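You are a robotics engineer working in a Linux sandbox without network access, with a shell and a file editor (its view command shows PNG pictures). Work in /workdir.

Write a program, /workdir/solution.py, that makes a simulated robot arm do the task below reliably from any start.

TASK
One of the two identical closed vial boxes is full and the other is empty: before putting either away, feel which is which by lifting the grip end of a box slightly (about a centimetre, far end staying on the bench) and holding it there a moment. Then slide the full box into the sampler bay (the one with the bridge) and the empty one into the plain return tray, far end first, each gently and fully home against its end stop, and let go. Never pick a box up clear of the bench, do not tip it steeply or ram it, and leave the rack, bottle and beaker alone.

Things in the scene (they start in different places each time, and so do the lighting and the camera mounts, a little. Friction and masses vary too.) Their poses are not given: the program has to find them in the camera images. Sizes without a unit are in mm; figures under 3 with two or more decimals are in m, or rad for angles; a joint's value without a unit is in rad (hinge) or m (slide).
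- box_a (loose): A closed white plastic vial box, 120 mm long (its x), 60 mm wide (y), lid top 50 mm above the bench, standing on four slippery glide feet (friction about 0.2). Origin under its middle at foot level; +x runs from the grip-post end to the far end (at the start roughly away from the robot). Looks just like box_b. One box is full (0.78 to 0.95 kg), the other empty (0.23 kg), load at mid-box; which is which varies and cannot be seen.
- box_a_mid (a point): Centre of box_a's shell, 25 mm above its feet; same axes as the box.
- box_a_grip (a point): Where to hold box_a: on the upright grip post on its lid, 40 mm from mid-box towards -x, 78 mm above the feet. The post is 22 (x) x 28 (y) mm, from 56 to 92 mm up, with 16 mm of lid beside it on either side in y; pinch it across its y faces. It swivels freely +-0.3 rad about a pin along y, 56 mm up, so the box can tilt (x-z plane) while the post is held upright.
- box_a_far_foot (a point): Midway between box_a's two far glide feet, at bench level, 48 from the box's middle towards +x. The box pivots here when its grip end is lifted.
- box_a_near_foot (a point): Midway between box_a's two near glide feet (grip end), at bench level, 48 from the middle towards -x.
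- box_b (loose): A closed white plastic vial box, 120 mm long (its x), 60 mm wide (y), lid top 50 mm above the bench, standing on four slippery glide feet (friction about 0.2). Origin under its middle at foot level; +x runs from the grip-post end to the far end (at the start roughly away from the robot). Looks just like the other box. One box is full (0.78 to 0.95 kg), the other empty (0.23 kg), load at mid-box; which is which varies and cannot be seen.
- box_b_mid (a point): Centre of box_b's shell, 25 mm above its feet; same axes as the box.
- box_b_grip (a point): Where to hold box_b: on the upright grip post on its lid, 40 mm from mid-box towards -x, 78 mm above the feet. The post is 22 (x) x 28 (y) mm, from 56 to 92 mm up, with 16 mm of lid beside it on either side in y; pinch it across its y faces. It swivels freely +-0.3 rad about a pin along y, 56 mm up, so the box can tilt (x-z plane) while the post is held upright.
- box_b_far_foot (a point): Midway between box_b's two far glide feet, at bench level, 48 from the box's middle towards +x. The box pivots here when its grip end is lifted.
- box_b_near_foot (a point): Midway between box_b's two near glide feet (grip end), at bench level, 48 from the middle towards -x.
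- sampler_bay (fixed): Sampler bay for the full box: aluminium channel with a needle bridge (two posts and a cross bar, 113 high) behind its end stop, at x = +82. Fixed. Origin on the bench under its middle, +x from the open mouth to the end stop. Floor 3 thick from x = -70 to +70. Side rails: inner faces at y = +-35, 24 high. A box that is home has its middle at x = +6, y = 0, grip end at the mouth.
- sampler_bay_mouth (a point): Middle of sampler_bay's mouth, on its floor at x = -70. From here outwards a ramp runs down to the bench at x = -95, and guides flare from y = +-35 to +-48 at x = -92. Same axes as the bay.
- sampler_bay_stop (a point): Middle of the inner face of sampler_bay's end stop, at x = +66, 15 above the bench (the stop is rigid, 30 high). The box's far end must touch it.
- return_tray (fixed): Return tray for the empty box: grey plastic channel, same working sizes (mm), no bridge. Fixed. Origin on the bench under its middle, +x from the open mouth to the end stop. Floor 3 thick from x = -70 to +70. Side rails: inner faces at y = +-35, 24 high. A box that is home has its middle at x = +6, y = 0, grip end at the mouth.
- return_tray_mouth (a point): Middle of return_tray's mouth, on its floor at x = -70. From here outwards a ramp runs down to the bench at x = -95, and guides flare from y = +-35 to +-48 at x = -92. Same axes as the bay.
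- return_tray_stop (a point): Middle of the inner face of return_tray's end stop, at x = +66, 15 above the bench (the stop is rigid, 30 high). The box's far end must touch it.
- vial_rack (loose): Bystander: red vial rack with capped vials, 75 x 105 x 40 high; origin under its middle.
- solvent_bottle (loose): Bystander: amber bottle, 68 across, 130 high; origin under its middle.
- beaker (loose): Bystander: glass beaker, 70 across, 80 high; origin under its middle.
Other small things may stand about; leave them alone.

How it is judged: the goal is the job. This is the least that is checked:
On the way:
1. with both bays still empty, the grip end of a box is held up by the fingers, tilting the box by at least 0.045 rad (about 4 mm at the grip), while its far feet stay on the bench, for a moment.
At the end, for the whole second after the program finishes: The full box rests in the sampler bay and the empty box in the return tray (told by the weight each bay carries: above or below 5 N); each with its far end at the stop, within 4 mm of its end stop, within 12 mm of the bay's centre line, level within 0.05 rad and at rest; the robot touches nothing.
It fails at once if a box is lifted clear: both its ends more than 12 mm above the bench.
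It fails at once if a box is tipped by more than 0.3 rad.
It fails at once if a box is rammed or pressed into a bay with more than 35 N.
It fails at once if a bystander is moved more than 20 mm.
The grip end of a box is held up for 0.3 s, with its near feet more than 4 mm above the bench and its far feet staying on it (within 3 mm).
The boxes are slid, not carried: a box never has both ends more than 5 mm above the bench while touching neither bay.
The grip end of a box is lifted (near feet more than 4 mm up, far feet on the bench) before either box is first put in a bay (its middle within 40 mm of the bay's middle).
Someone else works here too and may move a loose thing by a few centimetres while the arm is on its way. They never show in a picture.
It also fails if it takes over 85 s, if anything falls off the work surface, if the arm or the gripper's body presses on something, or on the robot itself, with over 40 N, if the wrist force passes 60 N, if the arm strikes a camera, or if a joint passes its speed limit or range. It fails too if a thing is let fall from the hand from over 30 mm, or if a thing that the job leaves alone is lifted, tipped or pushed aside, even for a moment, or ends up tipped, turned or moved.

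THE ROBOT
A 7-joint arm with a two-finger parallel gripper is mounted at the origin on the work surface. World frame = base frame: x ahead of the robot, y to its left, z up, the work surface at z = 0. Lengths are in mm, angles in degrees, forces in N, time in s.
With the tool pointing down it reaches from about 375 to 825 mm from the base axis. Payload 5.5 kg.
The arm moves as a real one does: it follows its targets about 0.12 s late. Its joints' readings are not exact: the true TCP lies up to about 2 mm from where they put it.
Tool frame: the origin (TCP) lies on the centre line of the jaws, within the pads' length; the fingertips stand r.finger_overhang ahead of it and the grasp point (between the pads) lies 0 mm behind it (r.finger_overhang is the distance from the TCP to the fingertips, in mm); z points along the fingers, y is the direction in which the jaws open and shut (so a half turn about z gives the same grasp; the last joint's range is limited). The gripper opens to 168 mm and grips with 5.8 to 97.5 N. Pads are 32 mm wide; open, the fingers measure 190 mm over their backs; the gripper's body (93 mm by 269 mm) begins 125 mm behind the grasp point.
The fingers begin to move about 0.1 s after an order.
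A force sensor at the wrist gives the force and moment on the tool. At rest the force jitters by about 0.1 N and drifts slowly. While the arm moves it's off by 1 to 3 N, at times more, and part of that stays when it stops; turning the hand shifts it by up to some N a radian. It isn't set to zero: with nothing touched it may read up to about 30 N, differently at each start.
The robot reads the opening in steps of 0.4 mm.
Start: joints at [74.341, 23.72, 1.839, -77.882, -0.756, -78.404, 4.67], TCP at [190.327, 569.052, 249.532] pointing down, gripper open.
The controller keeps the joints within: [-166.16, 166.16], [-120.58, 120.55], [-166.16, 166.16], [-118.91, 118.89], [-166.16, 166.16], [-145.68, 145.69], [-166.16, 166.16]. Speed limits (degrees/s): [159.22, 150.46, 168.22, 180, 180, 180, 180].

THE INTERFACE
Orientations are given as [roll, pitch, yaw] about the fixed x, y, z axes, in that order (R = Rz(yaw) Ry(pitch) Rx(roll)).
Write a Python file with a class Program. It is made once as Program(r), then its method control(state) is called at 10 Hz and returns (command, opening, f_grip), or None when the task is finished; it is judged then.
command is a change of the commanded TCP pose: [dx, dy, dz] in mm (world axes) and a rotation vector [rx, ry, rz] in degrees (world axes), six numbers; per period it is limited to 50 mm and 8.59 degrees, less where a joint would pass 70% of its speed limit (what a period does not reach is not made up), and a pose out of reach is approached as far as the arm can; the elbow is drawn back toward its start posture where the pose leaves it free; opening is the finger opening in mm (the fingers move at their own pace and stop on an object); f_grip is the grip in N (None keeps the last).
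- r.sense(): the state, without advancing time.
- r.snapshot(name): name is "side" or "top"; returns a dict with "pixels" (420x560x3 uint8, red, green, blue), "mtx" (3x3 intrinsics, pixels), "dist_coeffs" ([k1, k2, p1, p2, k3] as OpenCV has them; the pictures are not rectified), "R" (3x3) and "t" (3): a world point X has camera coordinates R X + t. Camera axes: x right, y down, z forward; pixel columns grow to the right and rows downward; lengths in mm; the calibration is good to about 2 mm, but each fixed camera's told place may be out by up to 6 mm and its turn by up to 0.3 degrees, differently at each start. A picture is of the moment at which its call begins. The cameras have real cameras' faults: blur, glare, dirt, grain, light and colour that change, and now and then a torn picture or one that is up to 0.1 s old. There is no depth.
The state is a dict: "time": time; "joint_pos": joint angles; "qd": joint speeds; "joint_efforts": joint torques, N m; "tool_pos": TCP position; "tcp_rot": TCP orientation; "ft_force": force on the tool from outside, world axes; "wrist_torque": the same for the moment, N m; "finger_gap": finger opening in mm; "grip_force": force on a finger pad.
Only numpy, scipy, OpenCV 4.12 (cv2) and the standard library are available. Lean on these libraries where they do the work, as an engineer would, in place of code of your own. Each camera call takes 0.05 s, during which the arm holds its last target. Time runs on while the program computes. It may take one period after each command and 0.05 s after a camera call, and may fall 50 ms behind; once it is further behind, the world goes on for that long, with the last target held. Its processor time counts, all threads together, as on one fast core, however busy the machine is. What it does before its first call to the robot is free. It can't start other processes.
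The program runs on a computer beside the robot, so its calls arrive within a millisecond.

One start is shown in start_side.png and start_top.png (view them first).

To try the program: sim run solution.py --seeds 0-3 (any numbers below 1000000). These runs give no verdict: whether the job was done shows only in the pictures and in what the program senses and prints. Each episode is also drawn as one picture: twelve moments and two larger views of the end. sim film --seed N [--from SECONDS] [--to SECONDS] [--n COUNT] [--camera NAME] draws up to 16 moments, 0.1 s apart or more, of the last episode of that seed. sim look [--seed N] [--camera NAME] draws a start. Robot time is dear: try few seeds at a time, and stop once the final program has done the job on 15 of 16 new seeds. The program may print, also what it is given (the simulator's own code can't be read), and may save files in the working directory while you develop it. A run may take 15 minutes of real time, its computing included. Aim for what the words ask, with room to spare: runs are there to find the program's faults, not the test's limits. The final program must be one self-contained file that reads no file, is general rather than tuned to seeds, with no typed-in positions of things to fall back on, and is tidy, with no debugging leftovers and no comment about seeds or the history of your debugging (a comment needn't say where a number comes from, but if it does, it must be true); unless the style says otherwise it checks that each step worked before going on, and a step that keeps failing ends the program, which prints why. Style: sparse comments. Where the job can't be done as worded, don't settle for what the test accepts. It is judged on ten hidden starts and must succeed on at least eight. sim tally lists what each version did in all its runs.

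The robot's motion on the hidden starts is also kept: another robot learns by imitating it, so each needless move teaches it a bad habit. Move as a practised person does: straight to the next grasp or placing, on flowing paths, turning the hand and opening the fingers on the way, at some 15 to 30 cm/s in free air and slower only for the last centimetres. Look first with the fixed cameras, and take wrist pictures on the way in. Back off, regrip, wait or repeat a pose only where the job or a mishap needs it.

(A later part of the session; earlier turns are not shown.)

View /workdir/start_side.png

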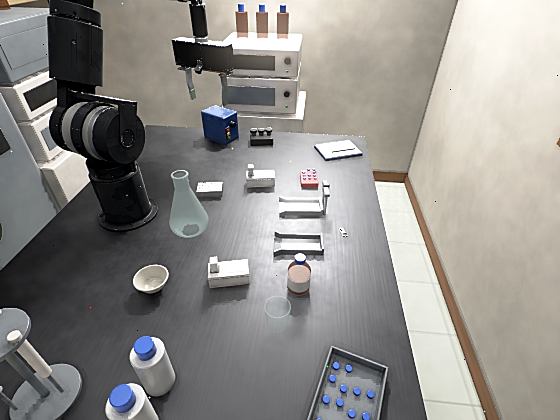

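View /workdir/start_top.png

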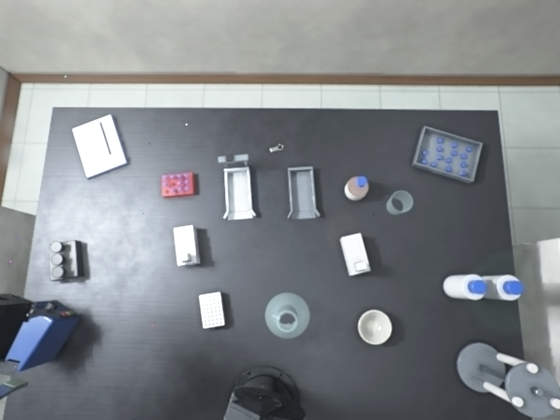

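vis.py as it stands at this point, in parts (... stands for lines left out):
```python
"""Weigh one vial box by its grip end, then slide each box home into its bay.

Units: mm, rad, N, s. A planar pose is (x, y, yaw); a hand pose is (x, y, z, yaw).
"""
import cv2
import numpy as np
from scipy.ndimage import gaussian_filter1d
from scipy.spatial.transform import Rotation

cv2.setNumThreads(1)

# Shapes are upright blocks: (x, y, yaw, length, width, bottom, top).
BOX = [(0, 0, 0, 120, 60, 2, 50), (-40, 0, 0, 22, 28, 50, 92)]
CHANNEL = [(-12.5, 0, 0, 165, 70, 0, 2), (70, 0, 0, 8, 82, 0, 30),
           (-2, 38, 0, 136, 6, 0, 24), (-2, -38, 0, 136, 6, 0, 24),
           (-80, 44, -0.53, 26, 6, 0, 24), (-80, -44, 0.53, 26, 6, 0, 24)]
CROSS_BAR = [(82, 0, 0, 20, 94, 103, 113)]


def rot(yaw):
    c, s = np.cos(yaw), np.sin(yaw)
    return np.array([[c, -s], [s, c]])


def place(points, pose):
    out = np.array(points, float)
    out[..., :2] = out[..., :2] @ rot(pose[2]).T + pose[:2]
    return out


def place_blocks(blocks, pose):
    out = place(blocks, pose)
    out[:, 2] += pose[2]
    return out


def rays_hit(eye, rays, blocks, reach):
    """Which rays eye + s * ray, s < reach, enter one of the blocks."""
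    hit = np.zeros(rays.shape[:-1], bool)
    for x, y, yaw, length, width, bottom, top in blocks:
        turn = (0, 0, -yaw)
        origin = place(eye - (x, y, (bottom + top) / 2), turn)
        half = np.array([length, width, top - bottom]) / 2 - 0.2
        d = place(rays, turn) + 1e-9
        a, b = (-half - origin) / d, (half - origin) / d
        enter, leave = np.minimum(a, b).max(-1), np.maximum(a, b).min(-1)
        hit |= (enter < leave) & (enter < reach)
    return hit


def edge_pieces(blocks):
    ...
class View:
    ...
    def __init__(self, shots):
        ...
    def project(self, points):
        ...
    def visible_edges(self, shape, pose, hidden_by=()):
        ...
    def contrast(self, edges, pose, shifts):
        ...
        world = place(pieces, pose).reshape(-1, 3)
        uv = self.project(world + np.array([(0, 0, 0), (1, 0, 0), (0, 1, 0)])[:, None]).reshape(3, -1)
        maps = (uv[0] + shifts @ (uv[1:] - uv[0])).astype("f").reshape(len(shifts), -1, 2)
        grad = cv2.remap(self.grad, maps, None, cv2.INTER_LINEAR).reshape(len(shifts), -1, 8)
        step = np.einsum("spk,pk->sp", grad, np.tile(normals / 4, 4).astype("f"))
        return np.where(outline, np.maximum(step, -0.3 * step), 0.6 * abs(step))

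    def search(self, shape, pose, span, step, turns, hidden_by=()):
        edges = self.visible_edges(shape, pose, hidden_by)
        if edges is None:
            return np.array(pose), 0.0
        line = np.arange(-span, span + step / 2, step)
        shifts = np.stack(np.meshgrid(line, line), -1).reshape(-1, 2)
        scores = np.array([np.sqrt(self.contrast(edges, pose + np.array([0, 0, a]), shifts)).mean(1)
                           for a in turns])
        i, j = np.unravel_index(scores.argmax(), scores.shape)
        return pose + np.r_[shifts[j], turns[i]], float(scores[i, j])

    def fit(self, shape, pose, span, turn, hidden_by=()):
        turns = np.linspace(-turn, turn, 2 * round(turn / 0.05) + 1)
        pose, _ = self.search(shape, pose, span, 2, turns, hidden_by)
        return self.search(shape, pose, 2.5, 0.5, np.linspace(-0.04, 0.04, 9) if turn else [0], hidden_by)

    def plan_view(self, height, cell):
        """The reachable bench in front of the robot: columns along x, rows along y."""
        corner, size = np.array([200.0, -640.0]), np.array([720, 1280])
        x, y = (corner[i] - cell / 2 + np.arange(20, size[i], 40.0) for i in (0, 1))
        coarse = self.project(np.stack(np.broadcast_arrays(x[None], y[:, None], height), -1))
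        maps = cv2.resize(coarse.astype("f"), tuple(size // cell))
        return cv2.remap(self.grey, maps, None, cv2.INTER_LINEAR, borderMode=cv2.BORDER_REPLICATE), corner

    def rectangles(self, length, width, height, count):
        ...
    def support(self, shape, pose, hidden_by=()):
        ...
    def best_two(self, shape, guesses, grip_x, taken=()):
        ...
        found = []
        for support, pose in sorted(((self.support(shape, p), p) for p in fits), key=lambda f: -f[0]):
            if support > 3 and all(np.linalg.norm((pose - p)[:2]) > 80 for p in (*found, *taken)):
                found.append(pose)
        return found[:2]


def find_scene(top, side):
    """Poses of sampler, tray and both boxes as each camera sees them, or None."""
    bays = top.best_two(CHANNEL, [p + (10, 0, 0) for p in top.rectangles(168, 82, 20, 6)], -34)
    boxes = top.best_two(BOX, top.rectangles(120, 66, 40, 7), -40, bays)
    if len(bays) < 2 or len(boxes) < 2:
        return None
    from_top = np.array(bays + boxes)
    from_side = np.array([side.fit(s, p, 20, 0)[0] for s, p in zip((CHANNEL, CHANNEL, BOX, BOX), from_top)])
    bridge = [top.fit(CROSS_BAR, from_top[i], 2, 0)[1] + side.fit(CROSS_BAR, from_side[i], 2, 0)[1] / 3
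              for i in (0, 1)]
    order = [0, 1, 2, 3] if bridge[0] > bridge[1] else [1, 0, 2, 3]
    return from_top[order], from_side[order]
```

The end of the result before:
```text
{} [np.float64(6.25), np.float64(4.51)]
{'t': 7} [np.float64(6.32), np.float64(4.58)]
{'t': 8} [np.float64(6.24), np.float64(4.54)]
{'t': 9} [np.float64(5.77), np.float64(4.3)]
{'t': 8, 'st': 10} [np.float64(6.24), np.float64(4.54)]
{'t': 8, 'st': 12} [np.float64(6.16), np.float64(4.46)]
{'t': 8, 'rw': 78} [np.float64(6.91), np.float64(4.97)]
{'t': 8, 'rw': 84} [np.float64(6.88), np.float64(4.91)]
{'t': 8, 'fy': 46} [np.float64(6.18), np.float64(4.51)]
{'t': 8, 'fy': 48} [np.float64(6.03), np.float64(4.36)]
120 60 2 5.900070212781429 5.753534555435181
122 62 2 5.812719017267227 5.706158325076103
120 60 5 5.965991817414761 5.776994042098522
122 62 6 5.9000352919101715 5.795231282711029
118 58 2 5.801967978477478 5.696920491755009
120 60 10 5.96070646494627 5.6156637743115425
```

```bash
cd /workdir; python3 - <<'E'
s=open('vis.py').read()
a=s.index('BOX = ['); b=s.index('CROSS_BAR =')
s=s[:a]+'''BOX = [(0, 0, 0, 120, 60, 5, 50), (-40, 0, 0, 22, 28, 50, 92)]
CHANNEL = [(-12.5, 0, 0, 165, 80, 0, 2), (70, 0, 0, 8, 84, 0, 30),
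           (-2, 38.5, 0, 136, 7, 0, 24), (-2, -38.5, 0, 136, 7, 0, 24),
           (-80, 44, -0.53, 26, 7, 0, 24), (-80, -44, 0.53, 26, 7, 0, 24)]
'''+s[b:]
s=s[:s.index('def find_scene')]
s=s.replace("from scipy.ndimage import gaussian_filter1d\nfrom scipy.spatial.transform import Rotation\n","")
s=s.replace("103, 113)]\n",'''103, 113)]

POST_X, POST_Z, POST_WIDTH = -40, 78, 28
NOSE = 100                  # from the post to the box's far end
RAMP_X, MOUTH_X, STOP_X, FLOOR = -95, -70, 66, 3
HOME_X = STOP_X - NOSE      # the post of a box that is home, in the bay's frame
CLEAR_Z, TRAVEL_Z = 116, 160
OPENING, GRIP = 76, 25
LIFT = 10
PERIOD, ACCEL = 0.1, 600
AIR_SPEED, SLIDE_SPEED, ENTRY_SPEED, TOUCH_SPEED = 280, 160, 70, 12


class Failure(Exception):
    pass
''')
s+='''class Scene:
    """Poses of the bays (sampler first) and boxes; offsets say where each camera sees a box."""

    def __init__(self, top, side):
        bays = top.best_two(CHANNEL, [p + (10, 0, 0) for p in top.rectangles(168, 82, 20, 6)], HOME_X)
        boxes = top.best_two(BOX, top.rectangles(120, 66, 40, 7), POST_X, bays)
        if len(bays) < 2 or len(boxes) < 2:
            raise Failure(f"found {len(bays)} bays and {len(boxes)} boxes")
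        bridge = [top.fit(CROSS_BAR, p, 2, 0)[1] for p in bays]
        if max(bridge) < 1.3 * min(bridge):
            raise Failure("cannot tell which bay has the bridge")
        poses = np.array((bays if bridge[0] > bridge[1] else bays[::-1]) + boxes)
        gaps = np.array([side.fit(shape, p, 24, 0)[0] - p
                         for shape, p in zip((CHANNEL, CHANNEL, BOX, BOX), poses)])
        gap = np.median(gaps, 0)
        gaps[np.linalg.norm(gaps - gap, axis=1) > 9] = gap
        # The side camera looks along y, so it counts for less in y.
        shift = gap * (0.5, 0.3, 0)
        self.bays, self.boxes = poses[:2] + shift, poses[2:] + shift
        self.offsets = {"top": np.zeros((2, 3)) - shift, "side": gaps[2:] - shift}

    def shift(self, xy):
        """Correct the cameras' common error."""
        self.bays[:, :2] += xy
        self.boxes[:, :2] += xy
        for offset in self.offsets.values():
            offset[:, :2] -= xy

    def locate(self, box, views, hand, span, turn):
        """Fit a box near its last pose in all views at once; returns pose and edge evidence."""
        pose = self.boxes[box]
        for reach, step, turns in ((span, 3, np.linspace(-turn, turn, 2 * round(turn / 0.07) + 1)),
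                                   (3, 0.6, np.linspace(-0.045, 0.045, 7))):
            shifts = grid(reach, step)
            scores = sum(view.scores(BOX, pose + self.offsets[name][box], shifts, turns, hand)[0]
                         for name, view in views.items())
            i, j = np.unravel_index(scores.argmax(), scores.shape)
            pose = pose + np.r_[shifts[j], turns[i]]
        return pose, scores[i, j]


def rounded(points, radii):
    """A dense path through hand poses with its corners rounded off."""
    points = np.array(points, float)
    legs = np.linalg.norm(np.diff(points[:, :3], axis=0), axis=1) + 1e-6
    t = np.linspace(0, 1, 20)[:, None]
    parts, last = [], points[0]
    for i, radius in enumerate(radii, 1):
        p = points[i]
        a = p + (last - p) * min(1, radius / (np.linalg.norm((last - p)[:3]) + 1e-6))
        b = p + (points[i + 1] - p) * min(1 if i == len(radii) else 0.5, radius / legs[i])
        parts += [last + t * (a - last), (1 - t) ** 2 * a + 2 * t * (1 - t) * p + t ** 2 * b]
        last = b
    return np.vstack(parts + [last + t * (points[-1] - last)])


def distances(path):
    steps = np.linalg.norm(np.diff(path, axis=0) * (1, 1, 1, 80), axis=1)
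    return np.r_[0, np.cumsum(steps + 1e-9)]


def hand_pose(pose, x, z):
    return np.r_[place((x, 0), pose), z, pose[2]]


def outline_points(blocks, pose):
    return place(edge_pieces(blocks)[:, ::3, :2].reshape(-1, 2), pose)


def clearance(path, points):
    """Least distance between the points and a box held along the path."""
    d = points[None] - path[:, None, :2]
    c, s = np.cos(path[:, 3:]), np.sin(path[:, 3:])
    x, y = c * d[..., 0] + s * d[..., 1] + POST_X, c * d[..., 1] - s * d[..., 0]
    return np.hypot(np.maximum(abs(x) - 60, 0), np.maximum(abs(y) - 30, 0)).min()


def plan_slide(start, bay, bays):
    """A short path clear of both bays' guides, ending with the box's far end at the ramp."""
    guides = np.vstack([outline_points(CHANNEL[-2:], b) for b in bays])
    end = hand_pose(bay, RAMP_X - NOSE, start[2])
    front = hand_pose(bay, RAMP_X - NOSE - 24, start[2])
    options = []
    for back in (0, 10, 20, 30, 45, 60):
        for share in (0.5, 0.25, 0.1, 0):
            via = start + share * (front - start)
            via[0] = max(via[0] - back, min(start[0], bays[:, 0].min() + RAMP_X - NOSE - 28))
            via[3] = (start[3] + front[3]) / 2
            path = rounded([start, via, front, end], [60, 50])
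            room = min(clearance(path, guides), 12)
            options.append((distances(path)[-1] - 30 * room, room, path))
    return min(options, key=lambda o: o[0])[1:]


class Program:
    def __init__(self, r):
        self.r = r
        self.state = r.sense()
        self.target = self.hand()
        self.opening = self.state["finger_gap"]
        self.speed = 0.0
        self.scene = None
        self.zero = self.force()
        self.script = self.run()

    def control(self, state):
        self.state = state
        try:
            return next(self.script, None)
        except Failure as why:
            print("Stopped:", why)
            return None

    def hand(self):
        return np.r_[self.state["tool_pos"], np.radians(self.state["tcp_rot"][2])]

    def force(self):
        return np.array(self.state["ft_force"], float)

    def step(self, target):
        d, self.target = target - self.target, np.array(target)
        yield [*d[:3], 0.0, 0.0, np.degrees(d[3])], self.opening, GRIP

    def hold(self, periods):
        """Stand still; returns the mean force."""
        self.speed, forces = 0.0, []
        for _ in range(periods):
            yield from self.step(self.target)
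            forces.append(self.force())
        return np.mean(forces, 0)

    def follow(self, path, speed, end_speed=0, until=lambda: False):
        """Run along a path; returns False if `until` cut it short."""
        along = distances(path)
        s, change = 0.0, ACCEL * PERIOD
        while s < along[-1] - end_speed * PERIOD / 2:
            braking = np.sqrt((end_speed + change / 2) ** 2 + 1.5 * ACCEL * (along[-1] - s)) - change / 2
            self.speed = min(speed, self.speed + change, max(braking, 15))
            s += self.speed * PERIOD
            yield from self.step(np.array([np.interp(s, along, column) for column in path.T]))
            if until():
                return False
        self.speed = end_speed
        return True

    def move_z(self, z, speed):
        yield from self.follow(np.array([self.target, np.r_[self.target[:2], z, self.target[3]]]), speed)

    def survey(self):
        for tries_left in (2, 1, 0):
            try:
                return Scene(*(View([self.r.snapshot(name) for _ in range(3)]) for name in ("top", "side")))
            except Failure:
                if not tries_left:
                    raise

    def look(self):
        views = {name: View([self.r.snapshot(name)]) for name in ("top", "side")}
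        self.state = self.r.sense()
        x, y, z, yaw = self.hand()
        finger = self.state["finger_gap"] / 2 + 7
        hand = [(0, 0, 0, 100, 276, z + 120, z + 230), (0, 0, 0, 110, 110, z + 230, z + 480),
                (0, finger, 0, 38, 20, z - 14, z + 125), (0, -finger, 0, 38, 20, z - 14, z + 125)]
        return views, place_blocks(hand, (x, y, yaw))

    def grasp(self, box):
        scene = self.scene
        self.opening = OPENING
        above, grip = (hand_pose(scene.boxes[box], POST_X, z) for z in (TRAVEL_Z, POST_Z))
        start = self.target
        if start[2] < CLEAR_Z:
            via = np.r_[start[:2], TRAVEL_Z, start[3]]
        else:
            via = start + (above - start) * (0.35, 0.35, 0, 0.35)
        yield from self.follow(rounded([start, via, above, grip], [55, 50]), AIR_SPEED,
                               until=lambda: np.linalg.norm((self.target - grip)[:3]) < 70)
        scene.boxes[box] = scene.locate(box, *self.look(), 54, 0.35)[0]
        clear, grip = (hand_pose(scene.boxes[box], POST_X, z) for z in (CLEAR_Z, POST_Z))
        self.speed = 50
        yield from self.follow(rounded([self.target, clear, grip], [12]), 130)
        self.opening = 0
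        for _ in range(25):
            yield from self.hold(1)
            if self.state["grip_force"] > GRIP * 0.6:
                break
            if self.state["finger_gap"] > POST_WIDTH + 14:
                self.zero = self.force()
        yield from self.hold(1)
        scene.locate(box, *self.look(), 24, 0.07)

    def weigh(self):
        yield from self.move_z(POST_Z + LIFT, 25)
        yield from self.hold(3)
        load = ((yield from self.hold(5)) - self.zero)[2]
        yield from self.move_z(POST_Z + 1, 40)
        print(f"grip end carries {load:.1f} N")
        return load > 2.7

    def insert(self, bay):
        axes = rot(bay[2])
        x, y = (self.target[:2] - bay[:2]) @ axes
        zero = self.force()
        while True:
            push, side = (self.force() - zero)[:2] @ axes * (-1, 1)
            if push > 6 or x > HOME_X + 16:
                break
            y += np.clip(0.4 * (side - np.clip(side, -2.5, 2.5)), -2, 2)
            x += np.clip(4 * (HOME_X - 4 - x), TOUCH_SPEED, ENTRY_SPEED) * PERIOD
            z = POST_Z + np.interp(x, (RAMP_X - 10, MOUTH_X), (1, FLOOR + 1))
            yield from self.step(np.r_[place((x, y), bay), z, bay[2]])

    def put_away(self, bay):
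        room, path = plan_slide(np.r_[self.target[:2], POST_Z + 1, self.target[3]], bay, self.scene.bays)
        yield from self.follow(path, SLIDE_SPEED, ENTRY_SPEED)
        yield from self.insert(bay)
        self.opening = OPENING
        while self.state["finger_gap"] < POST_WIDTH + 8:
            yield from self.hold(1)

    def run(self):
        scene = self.scene = self.survey()
        first = int(np.linalg.norm(scene.boxes[:, :2] - self.target[:2], axis=1).argmin())
        yield from self.grasp(first)
        bay = 0 if (yield from self.weigh()) else 1
        yield from self.put_away(scene.bays[bay])
        scene.boxes[1 - first] = scene.locate(1 - first, *self.look(), 54, 0.35)[0]
        yield from self.grasp(1 - first)
        yield from self.put_away(scene.bays[1 - bay])
        yield from self.move_z(CLEAR_Z + 20, AIR_SPEED)
'''
a=s.index('    def search(');b=s.index('    def fit(')
s=s[:a]+'''    def scores(self, shape, pose, shifts, turns, hidden_by=()):
        """Summed edge evidence for each turn and shift, and the number of pieces in sight."""
        edges = self.visible_edges(shape, pose, hidden_by)
        if edges is None:
            return np.zeros((len(turns), len(shifts))), 0
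        return np.array([np.sqrt(self.contrast(edges, pose + (0, 0, turn), shifts)).sum(1)
                         for turn in turns]), len(edges[0])

    def fit(self, shape, pose, span, turn):
        """The best pose nearby and its mean edge evidence."""
        for shifts, turns in ((grid(span, 2), spread(turn, 0.05)), (grid(2.5, 0.5), spread(min(turn, 0.04), 0.01))):
            scores, count = self.scores(shape, pose, shifts, turns)
            i, j = np.unravel_index(scores.argmax(), scores.shape)
            pose = pose + np.r_[shifts[j], turns[i]]
        return pose, scores[i, j] / max(count, 1)

'''+s[s.index('    def plan_view'):]
s=s.replace('def rays_hit','''def spread(span, step):
    return np.linspace(-span, span, 2 * round(span / step) + 1)


def grid(span, step):
    return np.stack(np.meshgrid(spread(span, step), spread(span, step)), -1).reshape(-1, 2)


def rays_hit''',1)
open('solution.py','w').write(s)
E
cat > devtail.py <<'E'

import pickle,time,sys
np.set_printoptions(precision=2,suppress=True,linewidth=200)
_P=Program; _loc=Scene.locate; LOG={'ticks':[],'looks':[]}
def loc(s,box,views,hand,*a):
    t=time.process_time();o=_loc(s,box,views,hand,*a)
    print('  t%.1f look box'%(LOG['ticks'][-1][1] if LOG['ticks'] else 0),box,'d',o[0]-s.boxes[box],'ev',np.round(o[1],1),'cpu %.2f'%(time.process_time()-t))
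    LOG['looks'].append(dict(box=box,prior=s.boxes[box].copy(),pose=o[0].copy(),hand=hand,views={k:dict(v.__dict__) for k,v in views.items()},off={k:v.copy() for k,v in s.offsets.items()}))
    return o
Scene.locate=loc
class Program(_P):
    def survey(s):
        s.key='%.3f'%s.r.snapshot('top')['t'][0]; print('KEY',s.key)
        sc=_P.survey(s); print('  bays',sc.bays.ravel(),'boxes',sc.boxes.ravel()); return sc
    def control(s,st):
        o=_P.control(s,st)
        g=s.script;n=[]
        while g is not None and o is not None: n.append(g.__name__);g=g.gi_yieldfrom
        LOG['ticks'].append(('/'.join(n[1:-1]),st['time'],s.target.copy(),np.r_[st['tool_pos'],np.radians(st['tcp_rot'][2])],np.array(st['ft_force']),np.array(st['wrist_torque']),st['finger_gap'],st['grip_force'],np.array(st['joint_efforts'])))
        if o is None:
            LOG['end']={c:[s.r.snapshot(c) for _ in range(3)] for c in('top','side')};LOG['bays']=s.scene.bays
            pickle.dump(LOG,open('/workdir/data/log_%s.pkl'%s.key,'wb'))
        return o
E
cat > go.sh <<'E'
cat solution.py devtail.py $2 > dev.py; sim run dev.py --seeds $1 > out.txt; grep -v KEY out.txt
awk '/^seed/{s=$2;sub(":","",s)} /KEY/{print "mv data/log_"$2".pkl data/L"s".pkl"}' out.txt | sh
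E
cat > tr.py <<'E'
import pickle,sys,numpy as np
L=pickle.load(open(f'data/L{sys.argv[1]}.pkl','rb'));T=L['ticks'];f0=T[0][4];m0=T[0][5]
for n,t,c,h,f,m,g,gf,_ in T:
    if len(sys.argv)>2 and not float(sys.argv[2])<=t<=float(sys.argv[3]):continue
    print('%5.2f %-22s c %.1f %.1f %.1f %.2f h %.1f %.1f %.1f F %5.1f %5.1f %5.1f Mz %5.2f g %.1f %.0f'%(t,n[-22:],*c,*h[:3],*(f-f0),(m-m0)[2],g,gf))
E
sh go.sh 0-1; python3 tr.py 0; ls pics
```

```text
seed 0: ran (22.08 s, 0.23 s of it while the program computed)
  peaks (forces smoothed over 0.04 s; joint_speed as a share of its limit): {'wrist_N': 14.69, 'joint_speed': 0.19}
  printed:
      bays [ 648.12  119.6    -0.05  658.62 -122.9     0.04] boxes [ 480.12 -217.4     0.14  476.12  233.6    -0.26]
      t2.2 look box 1 d [ 0.6  -0.6   0.02] ev 203.6 cpu 0.06
      t3.5 look box 1 d [-1.2   0.6  -0.03] ev 159.5 cpu 0.01
    grip end carries -4.7 N
      t11.3 look box 0 d [ 0.    0.6  -0.01] ev 258.8 cpu 0.06
      t12.7 look box 0 d [ 0.   -1.2  -0.01] ev 99.6 cpu 0.03
      t13.9 look box 0 d [-3.    1.2   0.03] ev 69.5 cpu 0.00
seed 1: ran (20.58 s, 0.23 s of it while the program computed)
  peaks (forces smoothed over 0.04 s; joint_speed as a share of its limit): {'wrist_N': 13.55, 'joint_speed': 0.17}
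  printed:
      bays [648.25 -82.22  -0.06 656.25  86.78   0.  ] boxes [ 463.75 -252.22   -0.07  468.25  291.27    0.28]
      t2.1 look box 1 d [-0.6   0.   -0.02] ev 214.0 cpu 0.06
      t3.3 look box 1 d [-0.6   3.6  -0.02] ev 158.1 cpu 0.01
    grip end carries -5.6 N
      t9.9 look box 0 d [0. 0. 0.] ev 287.8 cpu 0.05
      t11.9 look box 0 d [0.   0.6  0.01] ev 136.1 cpu 0.03
      t13.2 look box 0 d [ 0.6   3.6  -0.03] ev 113.5 cpu 0.00
seed 0 drawn, picture: /workdir/pics/film_34_0.png
seed 1 drawn, picture: /workdir/pics/film_34_1.png
2 run
 0.00 grasp/follow           c 193.7 564.2 249.0 1.23 h 190.2 568.8 249.0 F   0.0   0.0   0.0 Mz  0.00 g 167.7 0
 0.57 grasp/follow           c 200.6 555.1 249.0 1.18 h 190.2 568.8 249.0 F  -0.2   0.1  -0.3 Mz  0.01 g 167.7 0
 0.67 grasp/follow           c 211.1 541.3 249.0 1.12 h 191.9 566.6 249.2 F  -1.3   1.9   0.5 Mz  0.01 g 154.1 0
 0.77 grasp/follow           c 225.0 523.0 249.0 1.04 h 198.3 557.5 248.7 F  -2.3   0.8   0.8 Mz  0.01 g 133.2 0
 0.87 grasp/follow           c 241.3 501.6 249.0 0.94 h 209.7 542.9 249.0 F  -0.5   0.1  -0.9 Mz  0.01 g 111.6 0
 0.97 grasp/follow           c 257.6 480.3 248.2 0.84 h 223.6 525.1 249.6 F  -1.2  -0.3  -0.8 Mz  0.02 g 89.5 0
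 1.07 grasp/follow           c 273.7 459.0 245.3 0.74 h 239.5 504.5 249.9 F   0.2   1.6   0.1 Mz  0.03 g 77.8 0
 1.17 grasp/follow           c 289.7 438.0 240.2 0.64 h 256.1 483.1 249.4 F   1.4  -0.5  -0.4 Mz  0.03 g 76.3 0
 1.27 grasp/follow           c 305.4 417.4 233.1 0.55 h 272.4 461.9 247.0 F   0.7  -0.1   0.3 Mz  0.04 g 76.0 0
 1.37 grasp/follow           c 320.9 397.0 224.5 0.45 h 288.4 441.0 242.4 F   1.1   1.3  -0.2 Mz  0.04 g 76.0 0
 1.47 grasp/follow           c 336.4 376.7 216.0 0.36 h 304.1 420.2 235.5 F   1.6  -0.9  -0.0 Mz  0.06 g 76.0 0
 1.57 grasp/follow           c 351.9 356.3 207.4 0.26 h 319.5 399.7 227.3 F   1.0  -0.9  -0.3 Mz  0.06 g 76.0 0
 1.67 grasp/follow           c 367.4 336.0 198.8 0.17 h 334.9 379.5 219.6 F   2.4  -1.9  -0.1 Mz  0.09 g 76.0 0
 1.77 grasp/follow           c 382.8 315.7 190.3 0.07 h 350.6 359.5 212.4 F   1.4   0.2  -0.5 Mz  0.08 g 76.0 0
 1.87 grasp/follow           c 398.3 295.3 181.7 -0.02 h 366.1 339.3 204.2 F   2.5  -1.9   0.3 Mz  0.12 g 76.0 0
 1.97 grasp/follow           c 413.7 275.1 172.7 -0.12 h 381.6 319.1 195.5 F   2.9  -2.8  -0.2 Mz  0.13 g 76.0 0
 2.07 grasp/follow           c 427.2 257.3 157.5 -0.20 h 397.1 298.8 186.8 F   2.3  -2.8  -0.3 Mz  0.15 g 76.0 0
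 2.17 grasp/follow           c 434.9 247.3 136.9 -0.24 h 412.8 279.0 177.3 F   1.6  -2.6   0.5 Mz  0.16 g 76.0 0
 2.27 grasp/follow           c 436.4 245.0 126.2 -0.24 h 427.0 261.4 163.5 F   3.0  -3.1   2.1 Mz  0.18 g 76.0 0
 2.52 grasp/follow           c 437.7 243.1 113.4 -0.24 h 436.5 245.2 137.4 F   1.5  -2.8   1.1 Mz  0.18 g 76.0 0
 2.62 grasp/follow           c 437.9 242.7 100.4 -0.24 h 438.6 246.3 130.9 F   2.5  -2.7   1.5 Mz  0.19 g 76.0 0
 2.73 grasp/follow           c 437.9 242.7 88.9 -0.24 h 438.2 245.1 117.5 F   2.4  -2.1  -0.8 Mz  0.20 g 76.0 0
 2.83 grasp/follow           c 437.9 242.7 81.6 -0.24 h 437.7 243.3 102.9 F   1.8  -2.5  -0.4 Mz  0.18 g 76.0 0
 2.92 grasp/follow           c 437.9 242.7 78.2 -0.24 h 437.4 242.3 90.5 F   2.9  -3.0  -1.1 Mz  0.18 g 76.0 0
 3.02 grasp/follow           c 437.9 242.7 78.0 -0.24 h 437.2 242.3 82.4 F   2.0  -3.3  -0.3 Mz  0.18 g 76.0 0
 3.12 grasp/hold             c 437.9 242.7 78.0 -0.24 h 437.1 243.3 78.8 F   2.1  -2.6  -0.8 Mz  0.19 g 76.0 0
 3.23 grasp/hold             c 437.9 242.7 78.0 -0.24 h 437.2 243.4 77.5 F   2.2  -3.0   0.1 Mz  0.19 g 76.0 0
 3.33 grasp/hold             c 437.9 242.7 78.0 -0.24 h 437.4 243.0 77.0 F   2.2  -2.9  -0.3 Mz  0.16 g 62.4 0
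 3.42 grasp/hold             c 437.9 242.7 78.0 -0.24 h 437.5 243.0 77.3 F   2.0  -2.9  -0.1 Mz  0.18 g 41.5 0
 3.52 grasp/hold             c 437.9 242.7 78.0 -0.24 h 437.7 243.0 78.0 F   2.2  -2.2  -4.7 Mz  0.20 g 28.3 25
 3.62 weigh/move_z/follow    c 437.9 242.7 80.5 -0.24 h 437.8 243.0 78.2 F   2.4  -2.5  -5.0 Mz  0.22 g 28.3 25
 3.83 weigh/move_z/follow    c 437.9 242.7 83.0 -0.24 h 438.1 243.0 78.6 F   1.2  -2.5  -4.4 Mz  0.19 g 28.3 25
 3.92 weigh/move_z/follow    c 437.9 242.7 85.5 -0.24 h 439.2 243.2 80.1 F   2.6  -3.1  -5.4 Mz  0.12 g 28.3 25
 4.03 weigh/move_z/follow    c 437.9 242.7 88.0 -0.24 h 438.5 242.9 82.5 F   2.5  -2.3  -5.1 Mz  0.21 g 28.3 25
 4.12 weigh/move_z/follow    c 437.9 242.7 88.0 -0.24 h 437.2 242.4 84.9 F   2.7  -3.1  -5.3 Mz  0.20 g 28.3 25
 4.22 weigh/hold             c 437.9 242.7 88.0 -0.24 h 437.2 242.3 87.3 F   2.5  -3.6  -4.7 Mz  0.15 g 28.3 25
 4.33 weigh/hold             c 437.9 242.7 88.0 -0.24 h 437.7 242.6 88.4 F   2.1  -3.3  -5.1 Mz  0.15 g 28.3 25
 4.42 weigh/hold             c 437.9 242.7 88.0 -0.24 h 438.0 242.9 88.5 F   1.3  -3.3  -4.7 Mz  0.14 g 28.3 25
 4.53 weigh/hold             c 437.9 242.7 88.0 -0.24 h 438.4 243.2 88.6 F   1.6  -2.9  -4.7 Mz  0.13 g 28.3 25
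 4.62 weigh/hold             c 437.9 242.7 88.0 -0.24 h 438.9 243.6 88.9 F   1.6  -3.5  -4.8 Mz  0.14 g 28.3 25
 4.72 weigh/hold             c 437.9 242.7 88.0 -0.24 h 439.4 243.9 89.4 F   2.1  -3.1  -4.6 Mz  0.13 g 28.3 25
 4.83 weigh/hold             c 437.9 242.7 88.0 -0.24 h 439.2 243.8 89.3 F   2.6  -2.7  -5.5 Mz  0.21 g 28.3 25
 4.92 weigh/hold             c 437.9 242.7 88.0 -0.24 h 438.4 243.4 89.0 F   2.4  -2.3  -5.1 Mz  0.24 g 28.3 25
 5.03 weigh/move_z/follow    c 437.9 242.7 84.0 -0.24 h 437.9 243.1 88.8 F   2.3  -2.1  -5.2 Mz  0.24 g 28.3 25
 5.12 weigh/move_z/follow    c 437.9 242.7 80.0 -0.24 h 437.4 242.8 88.3 F   1.2  -2.3  -4.8 Mz  0.25 g 28.3 25
 5.22 weigh/move_z/follow    c 437.9 242.7 79.0 -0.24 h 437.5 243.1 86.6 F   1.2  -3.1  -3.5 Mz  0.16 g 28.3 25
 5.33 put_away/follow        c 437.9 236.7 79.0 -0.24 h 437.9 243.3 83.5 F   1.4  -2.2  -4.6 Mz  0.20 g 28.3 25
 5.42 put_away/follow        c 438.0 224.8 79.0 -0.22 h 437.8 242.5 80.8 F   1.3  -0.7  -4.6 Mz  0.23 g 28.3 25
 5.53 put_away/follow        c 438.1 209.0 79.0 -0.19 h 437.5 237.4 78.6 F   1.8   0.4  -3.8 Mz  0.29 g 28.3 25
 5.62 put_away/follow        c 438.2 193.1 79.0 -0.17 h 437.6 226.8 77.5 F  -1.0   9.1  12.3 Mz  0.25 g 28.3 25
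 5.72 put_away/follow        c 438.2 177.1 79.0 -0.15 h 437.8 211.9 77.8 F   2.9  -0.7  -0.6 Mz  0.31 g 28.3 25
 5.83 put_away/follow        c 438.3 161.2 79.0 -0.13 h 437.3 196.2 77.8 F   2.1  -0.2  -0.3 Mz  0.29 g 28.3 25
 5.92 put_away/follow        c 438.4 145.3 79.0 -0.11 h 437.2 181.3 77.8 F   2.4   1.4   1.9 Mz  0.29 g 28.3 25
 6.03 put_away/follow        c 438.5 129.3 79.0 -0.10 h 437.3 166.3 77.8 F   1.9   2.1   1.2 Mz  0.29 g 28.3 25
 6.12 put_away/follow        c 438.6 113.4 79.0 -0.09 h 437.5 150.2 77.8 F   1.7   1.6   0.2 Mz  0.28 g 28.3 25
 6.22 put_away/follow        c 438.6 97.4 79.0 -0.08 h 437.6 133.9 77.8 F   1.1   0.1  -0.4 Mz  0.28 g 28.3 25
 6.33 put_away/follow        c 438.7 81.4 79.0 -0.07 h 437.8 117.6 77.9 F   1.1  -0.0  -0.3 Mz  0.27 g 28.3 25
 6.42 put_away/follow        c 438.8 65.4 79.0 -0.06 h 438.0 101.2 77.9 F   1.1   0.2  -3.0 Mz  0.27 g 28.3 25
 6.53 put_away/follow        c 438.9 49.4 79.0 -0.05 h 438.2 84.7 77.9 F   1.3  -1.0  -3.3 Mz  0.28 g 28.3 25
 6.62 put_away/follow        c 439.0 33.4 79.0 -0.04 h 438.3 68.5 77.9 F   1.5  -0.1  -2.7 Mz  0.28 g 28.3 25
 6.72 put_away/follow        c 439.1 17.4 79.0 -0.04 h 438.4 52.5 77.9 F   2.6  -0.3  -2.4 Mz  0.28 g 28.3 25
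 6.83 put_away/follow        c 439.1 1.5 79.0 -0.03 h 438.5 36.6 77.9 F   2.8  -0.4  -2.8 Mz  0.28 g 28.3 25
 6.92 put_away/follow        c 439.2 -14.5 79.0 -0.02 h 438.5 20.6 77.9 F   1.1   0.3  -2.6 Mz  0.27 g 28.3 25
 7.03 put_away/follow        c 439.3 -30.5 79.0 -0.01 h 438.6 4.6 78.1 F   2.3  -1.0  -4.3 Mz  0.27 g 28.3 25
 7.12 put_away/follow        c 439.4 -46.5 79.0 -0.00 h 438.2 -11.3 78.3 F   1.8  -0.3  -3.8 Mz  0.27 g 28.3 25
 7.22 put_away/follow        c 439.5 -62.5 79.0 0.00 h 437.2 -27.2 78.4 F   1.5  -0.3  -4.5 Mz  0.27 g 28.3 25
 7.33 put_away/follow        c 439.5 -78.5 79.0 0.01 h 437.4 -43.2 78.5 F   2.4  -0.1  -4.3 Mz  0.27 g 28.3 25
 7.42 put_away/follow        c 440.1 -94.5 79.0 0.02 h 438.4 -59.2 78.6 F   1.2   0.1  -4.2 Mz  0.27 g 28.3 25
 7.53 put_away/follow        c 442.6 -110.2 79.0 0.03 h 439.5 -75.3 78.5 F   2.7  -0.1  -4.8 Mz  0.27 g 28.3 25
 7.62 put_away/follow        c 449.4 -124.5 79.0 0.04 h 440.1 -91.2 78.6 F   0.9  -0.3  -5.3 Mz  0.27 g 28.3 25
 7.72 put_away/follow        c 460.2 -130.5 79.0 0.04 h 442.2 -107.3 78.8 F  -0.0   0.4  -4.8 Mz  0.28 g 28.3 25
 7.83 put_away/follow        c 463.8 -130.7 79.0 0.04 h 447.4 -123.3 79.3 F  -0.1  -2.6  -4.2 Mz  0.22 g 28.3 25
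 7.92 put_away/insert        c 470.8 -130.4 79.0 0.04 h 456.6 -131.8 79.4 F   1.2  -3.1  -2.6 Mz  0.15 g 28.3 25
 8.03 put_away/insert        c 477.8 -130.1 79.0 0.04 h 463.4 -132.0 78.6 F   1.0  -3.2  -4.6 Mz  0.08 g 28.3 25
 8.12 put_away/insert        c 484.8 -129.9 79.0 0.04 h 469.4 -129.8 78.9 F  -0.5  -1.9  -3.5 Mz  0.12 g 28.3 25
 8.22 put_away/insert        c 491.8 -129.6 79.0 0.04 h 477.3 -128.2 79.6 F  -0.2  -2.1  -2.6 Mz  0.13 g 28.3 25
 8.32 put_away/insert        c 498.8 -129.3 79.0 0.04 h 484.5 -127.6 79.6 F  -0.4  -2.6  -2.6 Mz  0.16 g 28.3 25
 8.43 put_away/insert        c 505.7 -129.0 79.0 0.04 h 491.3 -128.2 79.4 F  -0.5  -2.2  -2.8 Mz  0.16 g 28.3 25
 8.53 put_away/insert        c 512.7 -128.7 79.0 0.04 h 498.2 -128.4 79.4 F  -0.2  -1.6  -3.3 Mz  0.15 g 28.3 25
 8.62 put_away/insert        c 519.7 -128.5 79.0 0.04 h 505.3 -128.5 79.4 F   0.6  -2.9  -4.2 Mz  0.14 g 28.3 25
 8.72 put_away/insert        c 526.7 -128.2 79.0 0.04 h 512.5 -128.3 79.5 F   1.2  -1.9  -3.3 Mz  0.14 g 28.3 25
 8.82 put_away/insert        c 533.7 -127.9 79.0 0.04 h 519.4 -128.1 79.5 F   0.4  -1.8  -4.5 Mz  0.13 g 28.3 25
 8.93 put_away/insert        c 540.7 -127.6 79.0 0.04 h 526.3 -127.9 79.5 F   0.0  -2.2  -3.2 Mz  0.13 g 28.3 25
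 9.03 put_away/insert        c 547.7 -127.3 79.0 0.04 h 533.2 -127.6 79.5 F   0.4  -2.2  -3.1 Mz  0.14 g 28.3 25
 9.12 put_away/insert        c 554.7 -127.1 79.1 0.04 h 540.2 -127.4 79.5 F   0.6  -2.0  -3.1 Mz  0.14 g 28.3 25
 9.22 put_away/insert        c 561.7 -126.8 79.7 0.04 h 547.2 -127.1 79.6 F   0.2  -2.3  -4.3 Mz  0.13 g 28.3 25
 9.32 put_away/insert        c 568.7 -126.5 80.3 0.04 h 554.2 -126.8 79.6 F   0.8  -1.9  -3.8 Mz  0.12 g 28.3 25
 9.43 put_away/insert        c 575.7 -126.2 80.9 0.04 h 561.1 -126.5 80.1 F   0.5  -1.8  -3.1 Mz  0.13 g 28.3 25
 9.53 put_away/insert        c 582.7 -125.9 81.5 0.04 h 568.2 -126.2 80.7 F   0.6  -1.9  -3.9 Mz  0.13 g 28.3 25
 9.62 put_away/insert        c 589.7 -125.7 82.0 0.04 h 575.2 -126.0 81.4 F   1.4  -2.0  -3.2 Mz  0.12 g 28.3 25
 9.72 put_away/insert        c 596.7 -125.4 82.0 0.04 h 582.2 -125.7 82.0 F   0.3  -2.0  -4.2 Mz  0.14 g 28.3 25
 9.82 put_away/insert        c 603.7 -125.1 82.0 0.04 h 589.2 -125.5 82.5 F   0.9  -2.0  -3.7 Mz  0.13 g 28.3 25
 9.93 put_away/insert        c 610.5 -124.8 82.0 0.04 h 596.2 -125.2 82.6 F   0.6  -1.8  -4.0 Mz  0.14 g 28.3 25
10.03 put_away/insert        c 614.5 -124.7 82.0 0.04 h 603.1 -124.9 82.5 F   0.4  -1.2  -4.6 Mz  0.13 g 28.3 25
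10.12 put_away/insert        c 617.0 -124.6 82.0 0.04 h 609.8 -124.6 82.3 F   1.5  -1.6  -4.2 Mz  0.13 g 28.3 25
10.22 put_away/insert        c 618.5 -124.5 82.0 0.04 h 614.3 -124.4 82.1 F   0.9  -1.6  -3.7 Mz  0.14 g 28.3 25
10.32 put_away/insert        c 619.7 -124.5 82.0 0.04 h 616.6 -124.2 82.1 F   1.2  -1.9  -3.8 Mz  0.14 g 28.3 25
10.43 put_away/insert        c 620.9 -124.4 82.0 0.04 h 618.2 -124.3 82.4 F   1.2  -2.0  -3.8 Mz  0.14 g 28.3 25
10.53 put_away/insert        c 622.1 -124.4 82.0 0.04 h 619.5 -124.2 82.7 F   0.8  -2.0  -3.8 Mz  0.14 g 28.3 25
10.62 put_away/insert        c 623.3 -124.3 82.0 0.04 h 620.8 -124.2 82.8 F   1.0  -2.1  -3.7 Mz  0.13 g 28.3 25
10.72 put_away/insert        c 624.4 -124.3 82.0 0.04 h 622.0 -124.1 82.7 F   0.9  -2.3  -3.7 Mz  0.13 g 28.3 25
10.82 put_away/insert        c 625.6 -124.2 82.0 0.04 h 623.2 -124.1 82.6 F   0.8  -2.4  -3.9 Mz  0.13 g 28.3 25
10.93 put_away/insert        c 626.8 -124.2 82.0 0.04 h 624.4 -124.0 82.5 F   0.9  -2.1  -4.1 Mz  0.12 g 28.3 25
11.03 put_away/insert        c 628.0 -124.1 82.0 0.04 h 624.9 -124.1 82.4 F  -3.3  -2.6  -2.5 Mz  0.19 g 28.3 25
11.12 put_away/insert        c 629.2 -124.1 82.0 0.04 h 625.2 -124.2 82.3 F  -4.6  -4.1  -2.3 Mz  0.07 g 28.3 25
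11.22 put_away/hold          c 629.2 -124.1 82.0 0.04 h 625.8 -124.8 82.2 F  -7.8  -5.9  -0.4 Mz  0.04 g 27.9 25
11.32 put_away/hold          c 629.2 -124.1 82.0 0.04 h 626.1 -125.2 82.2 F  -9.9  -6.2  -0.3 Mz  0.00 g 27.9 25
11.43 grasp/follow           c 629.2 -124.1 88.0 0.04 h 628.0 -124.0 82.5 F   1.9  -2.4  -0.6 Mz  0.13 g 41.5 0
11.68 grasp/follow           c 629.2 -124.1 100.0 0.04 h 628.8 -123.7 82.4 F   1.6  -2.0   0.2 Mz  0.13 g 75.6 0
11.78 grasp/follow           c 628.4 -124.5 118.0 0.04 h 629.0 -123.8 85.3 F   2.5  -2.6  -1.8 Mz  0.13 g 76.0 0
11.88 grasp/follow           c 621.3 -128.2 140.3 0.04 h 628.3 -123.6 96.7 F   1.5  -2.6  -2.3 Mz  0.11 g 76.0 0
11.98 grasp/follow           c 601.6 -138.4 156.6 0.05 h 628.2 -124.3 115.4 F   3.8  -1.7  -0.4 Mz  0.13 g 76.0 0
12.08 grasp/follow           c 577.1 -151.1 160.0 0.06 h 623.3 -127.3 136.6 F   4.4  -1.0  -0.4 Mz  0.13 g 76.0 0
12.18 grasp/follow           c 552.2 -163.9 160.0 0.07 h 611.4 -135.0 154.7 F   5.0  -0.9   3.1 Mz  0.15 g 76.0 0
12.28 grasp/follow           c 527.4 -176.8 160.0 0.09 h 585.5 -147.1 162.5 F   1.6  -0.9   0.8 Mz  0.13 g 76.0 0
12.38 grasp/follow           c 502.5 -189.7 160.0 0.10 h 558.9 -160.9 163.7 F   1.4  -1.2  -0.3 Mz  0.13 g 76.0 0
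12.48 grasp/follow           c 477.7 -202.5 159.6 0.11 h 533.5 -174.1 163.4 F   1.2  -0.7   0.4 Mz  0.12 g 76.0 0
12.58 grasp/follow           c 454.6 -214.4 150.5 0.12 h 508.8 -187.0 163.2 F   2.0  -1.2  -0.2 Mz  0.12 g 76.0 0
12.68 grasp/follow           c 443.1 -220.4 131.4 0.12 h 484.8 -200.2 162.1 F   1.3  -2.5   1.0 Mz  0.13 g 76.0 0
12.78 grasp/follow           c 441.4 -221.7 120.6 0.12 h 463.6 -212.4 155.0 F  -0.9  -2.5   2.4 Mz  0.12 g 76.0 0
12.98 grasp/follow           c 440.4 -222.4 107.7 0.11 h 445.6 -220.6 134.9 F   1.3  -2.3   1.1 Mz  0.12 g 76.0 0
13.08 grasp/follow           c 440.4 -222.4 94.7 0.11 h 446.7 -221.3 125.6 F   3.6  -1.7   1.6 Mz  0.12 g 76.0 0
13.18 grasp/follow           c 440.4 -222.4 85.1 0.11 h 443.7 -221.4 111.3 F   1.8  -1.4   0.5 Mz  0.12 g 76.0 0
13.28 grasp/follow           c 440.4 -222.4 79.5 0.11 h 441.0 -221.4 96.9 F   1.6  -1.7  -1.3 Mz  0.13 g 76.0 0
13.38 grasp/follow           c 440.4 -222.4 78.0 0.11 h 439.6 -222.0 86.2 F   2.1  -1.8  -1.3 Mz  0.13 g 76.0 0
13.48 grasp/hold             c 440.4 -222.4 78.0 0.11 h 439.2 -222.7 80.4 F   1.4  -1.4  -0.8 Mz  0.12 g 76.0 0
13.58 grasp/hold             c 440.4 -222.4 78.0 0.11 h 439.5 -223.1 78.7 F   2.0  -1.7  -0.2 Mz  0.12 g 76.0 0
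13.68 grasp/hold             c 440.4 -222.4 78.0 0.11 h 439.9 -223.4 78.7 F   2.2  -1.8   0.1 Mz  0.12 g 62.4 0
13.78 grasp/hold             c 440.4 -222.4 78.0 0.11 h 440.1 -223.1 78.5 F   2.0  -1.8   0.2 Mz  0.12 g 41.5 0
13.88 grasp/hold             c 440.4 -222.4 78.0 0.11 h 440.3 -222.5 78.3 F   1.9  -2.3   2.1 Mz  0.14 g 28.3 25
13.98 put_away/follow        c 440.2 -216.4 79.0 0.11 h 440.4 -222.4 78.3 F   1.0  -2.6   4.5 Mz  0.11 g 28.3 25
14.18 put_away/follow        c 439.8 -204.4 79.0 0.10 h 440.2 -222.3 78.2 F   2.7  -4.2  10.4 Mz  0.12 g 28.3 25
14.28 put_away/follow        c 439.3 -188.4 79.0 0.09 h 439.8 -218.9 78.2 F   2.3  -7.3   8.1 Mz  0.09 g 28.3 25
14.38 put_away/follow        c 438.8 -172.4 79.0 0.09 h 439.5 -208.1 78.2 F   2.2  -9.0   8.7 Mz  0.09 g 28.3 25
14.48 put_away/follow        c 438.3 -156.5 79.0 0.08 h 439.3 -192.2 78.3 F   1.6  -5.9   7.4 Mz  0.09 g 28.3 25
14.58 put_away/follow        c 437.8 -140.5 79.0 0.07 h 438.9 -175.1 78.3 F   2.6  -4.5   4.3 Mz  0.09 g 28.3 25
14.68 put_away/follow        c 437.3 -124.5 79.0 0.07 h 438.4 -158.7 78.3 F   1.9  -4.5   4.5 Mz  0.09 g 28.3 25
14.78 put_away/follow        c 436.8 -108.5 79.0 0.06 h 437.8 -142.8 78.3 F   2.0  -4.3   4.7 Mz  0.12 g 28.3 25
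14.88 put_away/follow        c 436.3 -92.5 79.0 0.05 h 437.2 -127.0 78.4 F   1.5  -5.1   2.5 Mz  0.10 g 28.3 25
14.98 put_away/follow        c 435.8 -76.6 79.0 0.04 h 436.5 -111.3 78.4 F   1.4  -3.8   2.3 Mz  0.10 g 28.3 25
15.08 put_away/follow        c 435.3 -60.6 79.0 0.04 h 435.8 -95.6 78.4 F   1.5  -2.8   2.4 Mz  0.11 g 28.3 25
15.18 put_away/follow        c 434.8 -44.6 79.0 0.03 h 435.2 -80.0 78.4 F   2.0  -2.9   1.7 Mz  0.09 g 28.3 25
15.28 put_away/follow        c 434.3 -28.6 79.0 0.02 h 434.7 -64.1 78.4 F   2.2  -3.2   1.9 Mz  0.10 g 28.3 25
15.38 put_away/follow        c 433.8 -12.6 79.0 0.01 h 434.3 -48.0 78.4 F   2.2  -4.2   2.1 Mz  0.12 g 28.3 25
15.48 put_away/follow        c 433.4 3.4 79.0 0.01 h 433.8 -32.0 78.4 F   1.7  -3.6   2.5 Mz  0.11 g 28.3 25
15.58 put_away/follow        c 432.9 19.3 79.0 0.00 h 433.3 -16.1 78.4 F   2.0  -4.6   1.9 Mz  0.10 g 28.3 25
15.68 put_away/follow        c 432.4 35.3 79.0 -0.01 h 432.9 -0.1 78.4 F   2.9  -3.9   1.3 Mz  0.11 g 28.3 25
15.78 put_away/follow        c 431.9 51.3 79.0 -0.01 h 432.4 15.8 78.4 F   2.8  -3.1   1.8 Mz  0.11 g 28.3 25
15.88 put_away/follow        c 431.4 67.3 79.0 -0.02 h 432.0 31.8 78.4 F   3.0  -4.2   3.2 Mz  0.11 g 28.3 25
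15.98 put_away/follow        c 430.9 83.3 79.0 -0.03 h 431.1 47.2 78.3 F   2.8  -7.4   9.4 Mz  0.12 g 28.3 25
16.08 put_away/follow        c 431.4 99.2 79.0 -0.04 h 429.9 62.3 78.3 F   2.4  -7.4   8.2 Mz  0.14 g 28.3 25
16.18 put_away/follow        c 434.6 114.9 79.0 -0.04 h 429.6 79.1 78.7 F   1.6  -3.2  -0.8 Mz  0.12 g 28.3 25
16.28 put_away/follow        c 443.3 126.9 79.0 -0.05 h 431.5 95.9 79.2 F   2.2  -2.9  -1.5 Mz  0.12 g 28.3 25
16.38 put_away/follow        c 453.4 129.3 79.0 -0.05 h 434.9 111.5 79.5 F   0.0  -2.6  -1.3 Mz  0.12 g 28.3 25
16.48 put_away/insert        c 460.4 129.0 79.0 -0.05 h 442.3 123.8 79.7 F   1.3  -0.8  -1.4 Mz  0.13 g 28.3 25
16.58 put_away/insert        c 467.4 128.6 79.0 -0.05 h 452.2 129.4 79.5 F   2.2  -1.3  -1.1 Mz  0.16 g 28.3 25
16.68 put_away/insert        c 474.3 128.3 79.0 -0.05 h 459.5 130.4 78.7 F   1.2  -1.5  -1.3 Mz  0.15 g 28.3 25
16.78 put_away/insert        c 481.3 127.9 79.0 -0.05 h 466.1 129.1 78.8 F   1.1  -2.2  -1.0 Mz  0.15 g 28.3 25
16.88 put_away/insert        c 488.3 127.6 79.0 -0.05 h 473.5 128.4 79.4 F   2.2  -2.5  -0.6 Mz  0.14 g 28.3 25
16.98 put_away/insert        c 495.3 127.2 79.0 -0.05 h 480.8 128.1 79.7 F   1.9  -2.1  -0.5 Mz  0.14 g 28.3 25
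17.08 put_away/insert        c 502.3 126.9 79.0 -0.05 h 487.9 127.8 79.6 F   1.5  -2.4  -0.1 Mz  0.15 g 28.3 25
17.18 put_away/insert        c 509.3 126.5 79.0 -0.05 h 494.8 127.5 79.5 F   1.3  -1.9  -1.1 Mz  0.14 g 28.3 25
17.28 put_away/insert        c 516.3 126.2 79.0 -0.05 h 501.8 127.2 79.5 F   1.6  -1.9  -1.0 Mz  0.15 g 28.3 25
17.38 put_away/insert        c 523.3 125.8 79.0 -0.05 h 508.8 126.8 79.5 F   1.8  -2.5  -1.5 Mz  0.16 g 28.3 25
17.48 put_away/insert        c 530.3 125.5 79.0 -0.05 h 515.8 126.5 79.5 F   2.1  -1.9  -1.8 Mz  0.15 g 28.3 25
17.58 put_away/insert        c 537.3 125.1 79.0 -0.05 h 522.8 126.1 79.5 F   1.8  -1.9  -1.4 Mz  0.16 g 28.3 25
17.68 put_away/insert        c 544.3 124.8 79.1 -0.05 h 529.7 125.8 79.5 F   1.0  -1.7  -1.1 Mz  0.16 g 28.3 25
17.78 put_away/insert        c 551.2 124.4 79.7 -0.05 h 536.7 125.4 79.5 F   1.5  -2.2  -1.1 Mz  0.16 g 28.3 25
17.88 put_away/insert        c 558.2 124.1 80.3 -0.05 h 543.7 125.1 79.6 F   1.9  -1.8  -1.3 Mz  0.15 g 28.3 25
17.98 put_away/insert        c 565.2 123.7 80.9 -0.05 h 550.7 124.7 80.1 F   0.9  -1.7  -1.2 Mz  0.15 g 28.3 25
18.08 put_away/insert        c 572.2 123.4 81.5 -0.05 h 557.7 124.4 80.7 F   1.9  -1.9  -1.3 Mz  0.15 g 28.3 25
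18.18 put_away/insert        c 579.2 123.0 82.0 -0.05 h 564.7 124.1 81.4 F   1.4  -2.8  -1.7 Mz  0.16 g 28.3 25
18.28 put_away/insert        c 586.2 122.7 82.0 -0.05 h 571.7 123.8 82.0 F   2.2  -2.3  -1.2 Mz  0.16 g 28.3 25
18.38 put_away/insert        c 593.2 122.3 82.0 -0.05 h 578.8 123.4 82.5 F   2.4  -1.8  -0.4 Mz  0.15 g 28.3 25
18.48 put_away/insert        c 600.0 122.0 82.0 -0.05 h 585.7 123.0 82.6 F   1.6  -2.6  -1.6 Mz  0.15 g 28.3 25
18.58 put_away/insert        c 604.1 121.8 82.0 -0.05 h 592.6 122.6 82.5 F   1.5  -1.9  -0.8 Mz  0.16 g 28.3 25
18.68 put_away/insert        c 606.5 121.7 82.0 -0.05 h 599.2 122.3 82.4 F   2.0  -1.9  -1.1 Mz  0.15 g 28.3 25
18.78 put_away/insert        c 608.0 121.6 82.0 -0.05 h 603.7 122.0 82.1 F   2.3  -1.9  -0.9 Mz  0.16 g 28.3 25
18.88 put_away/insert        c 609.2 121.5 82.0 -0.05 h 606.1 121.8 82.1 F   2.3  -2.1  -1.1 Mz  0.16 g 28.3 25
18.98 put_away/insert        c 610.4 121.5 82.0 -0.05 h 607.7 121.8 82.4 F   2.0  -2.4  -1.4 Mz  0.15 g 28.3 25
19.08 put_away/insert        c 611.6 121.4 82.0 -0.05 h 609.0 121.9 82.8 F   1.6  -2.2  -1.3 Mz  0.16 g 28.3 25
19.18 put_away/insert        c 612.8 121.4 82.0 -0.05 h 610.3 121.9 82.8 F   1.4  -2.2  -0.7 Mz  0.15 g 28.3 25
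19.28 put_away/insert        c 614.0 121.3 82.0 -0.05 h 611.5 121.8 82.7 F   1.4  -2.1  -1.3 Mz  0.15 g 28.3 25
19.38 put_away/insert        c 615.2 121.2 82.0 -0.05 h 612.7 121.7 82.6 F   1.5  -2.1  -1.3 Mz  0.15 g 28.3 25
19.48 put_away/insert        c 616.4 121.2 82.0 -0.05 h 613.7 121.6 82.5 F  -0.7  -1.5  -0.6 Mz  0.12 g 28.3 25
19.58 put_away/insert        c 617.6 121.1 82.0 -0.05 h 613.9 121.6 82.3 F  -4.5  -0.7   1.2 Mz  0.07 g 28.3 25
19.68 put_away/hold          c 617.6 121.1 82.0 -0.05 h 614.6 121.8 82.1 F  -7.0   0.3   2.3 Mz  0.10 g 27.9 25
19.78 put_away/hold          c 617.6 121.1 82.0 -0.05 h 614.8 121.9 81.9 F  -9.1   0.4   3.2 Mz  0.26 g 27.9 25
19.88 move_z/follow          c 617.6 121.1 88.0 -0.05 h 616.4 121.1 82.4 F   1.5  -2.3   0.0 Mz  0.16 g 41.5 0
19.98 move_z/follow          c 617.6 121.1 100.0 -0.05 h 617.1 120.9 82.7 F   1.5  -2.5  -0.2 Mz  0.15 g 62.4 0
20.08 move_z/follow          c 617.6 121.1 115.2 -0.05 h 616.7 120.9 85.4 F   1.8  -2.3  -2.5 Mz  0.14 g 74.1 0
20.18 move_z/follow          c 617.6 121.1 126.2 -0.05 h 616.3 121.0 96.1 F   1.8  -2.5  -1.2 Mz  0.15 g 76.0 0
20.28 move_z/follow          c 617.6 121.1 133.1 -0.05 h 617.9 121.5 112.4 F   2.1  -2.7   1.1 Mz  0.14 g 76.0 0
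20.38 move_z/follow          c 617.6 121.1 136.0 -0.05 h 619.3 121.8 126.5 F   2.6  -2.1   1.4 Mz  0.16 g 76.0 0
20.48                        c 617.6 121.1 136.0 -0.05 h 619.2 121.7 134.2 F   1.8  -2.2   1.2 Mz  0.16 g 76.0 0
film_34_0.png
film_34_1.png
```

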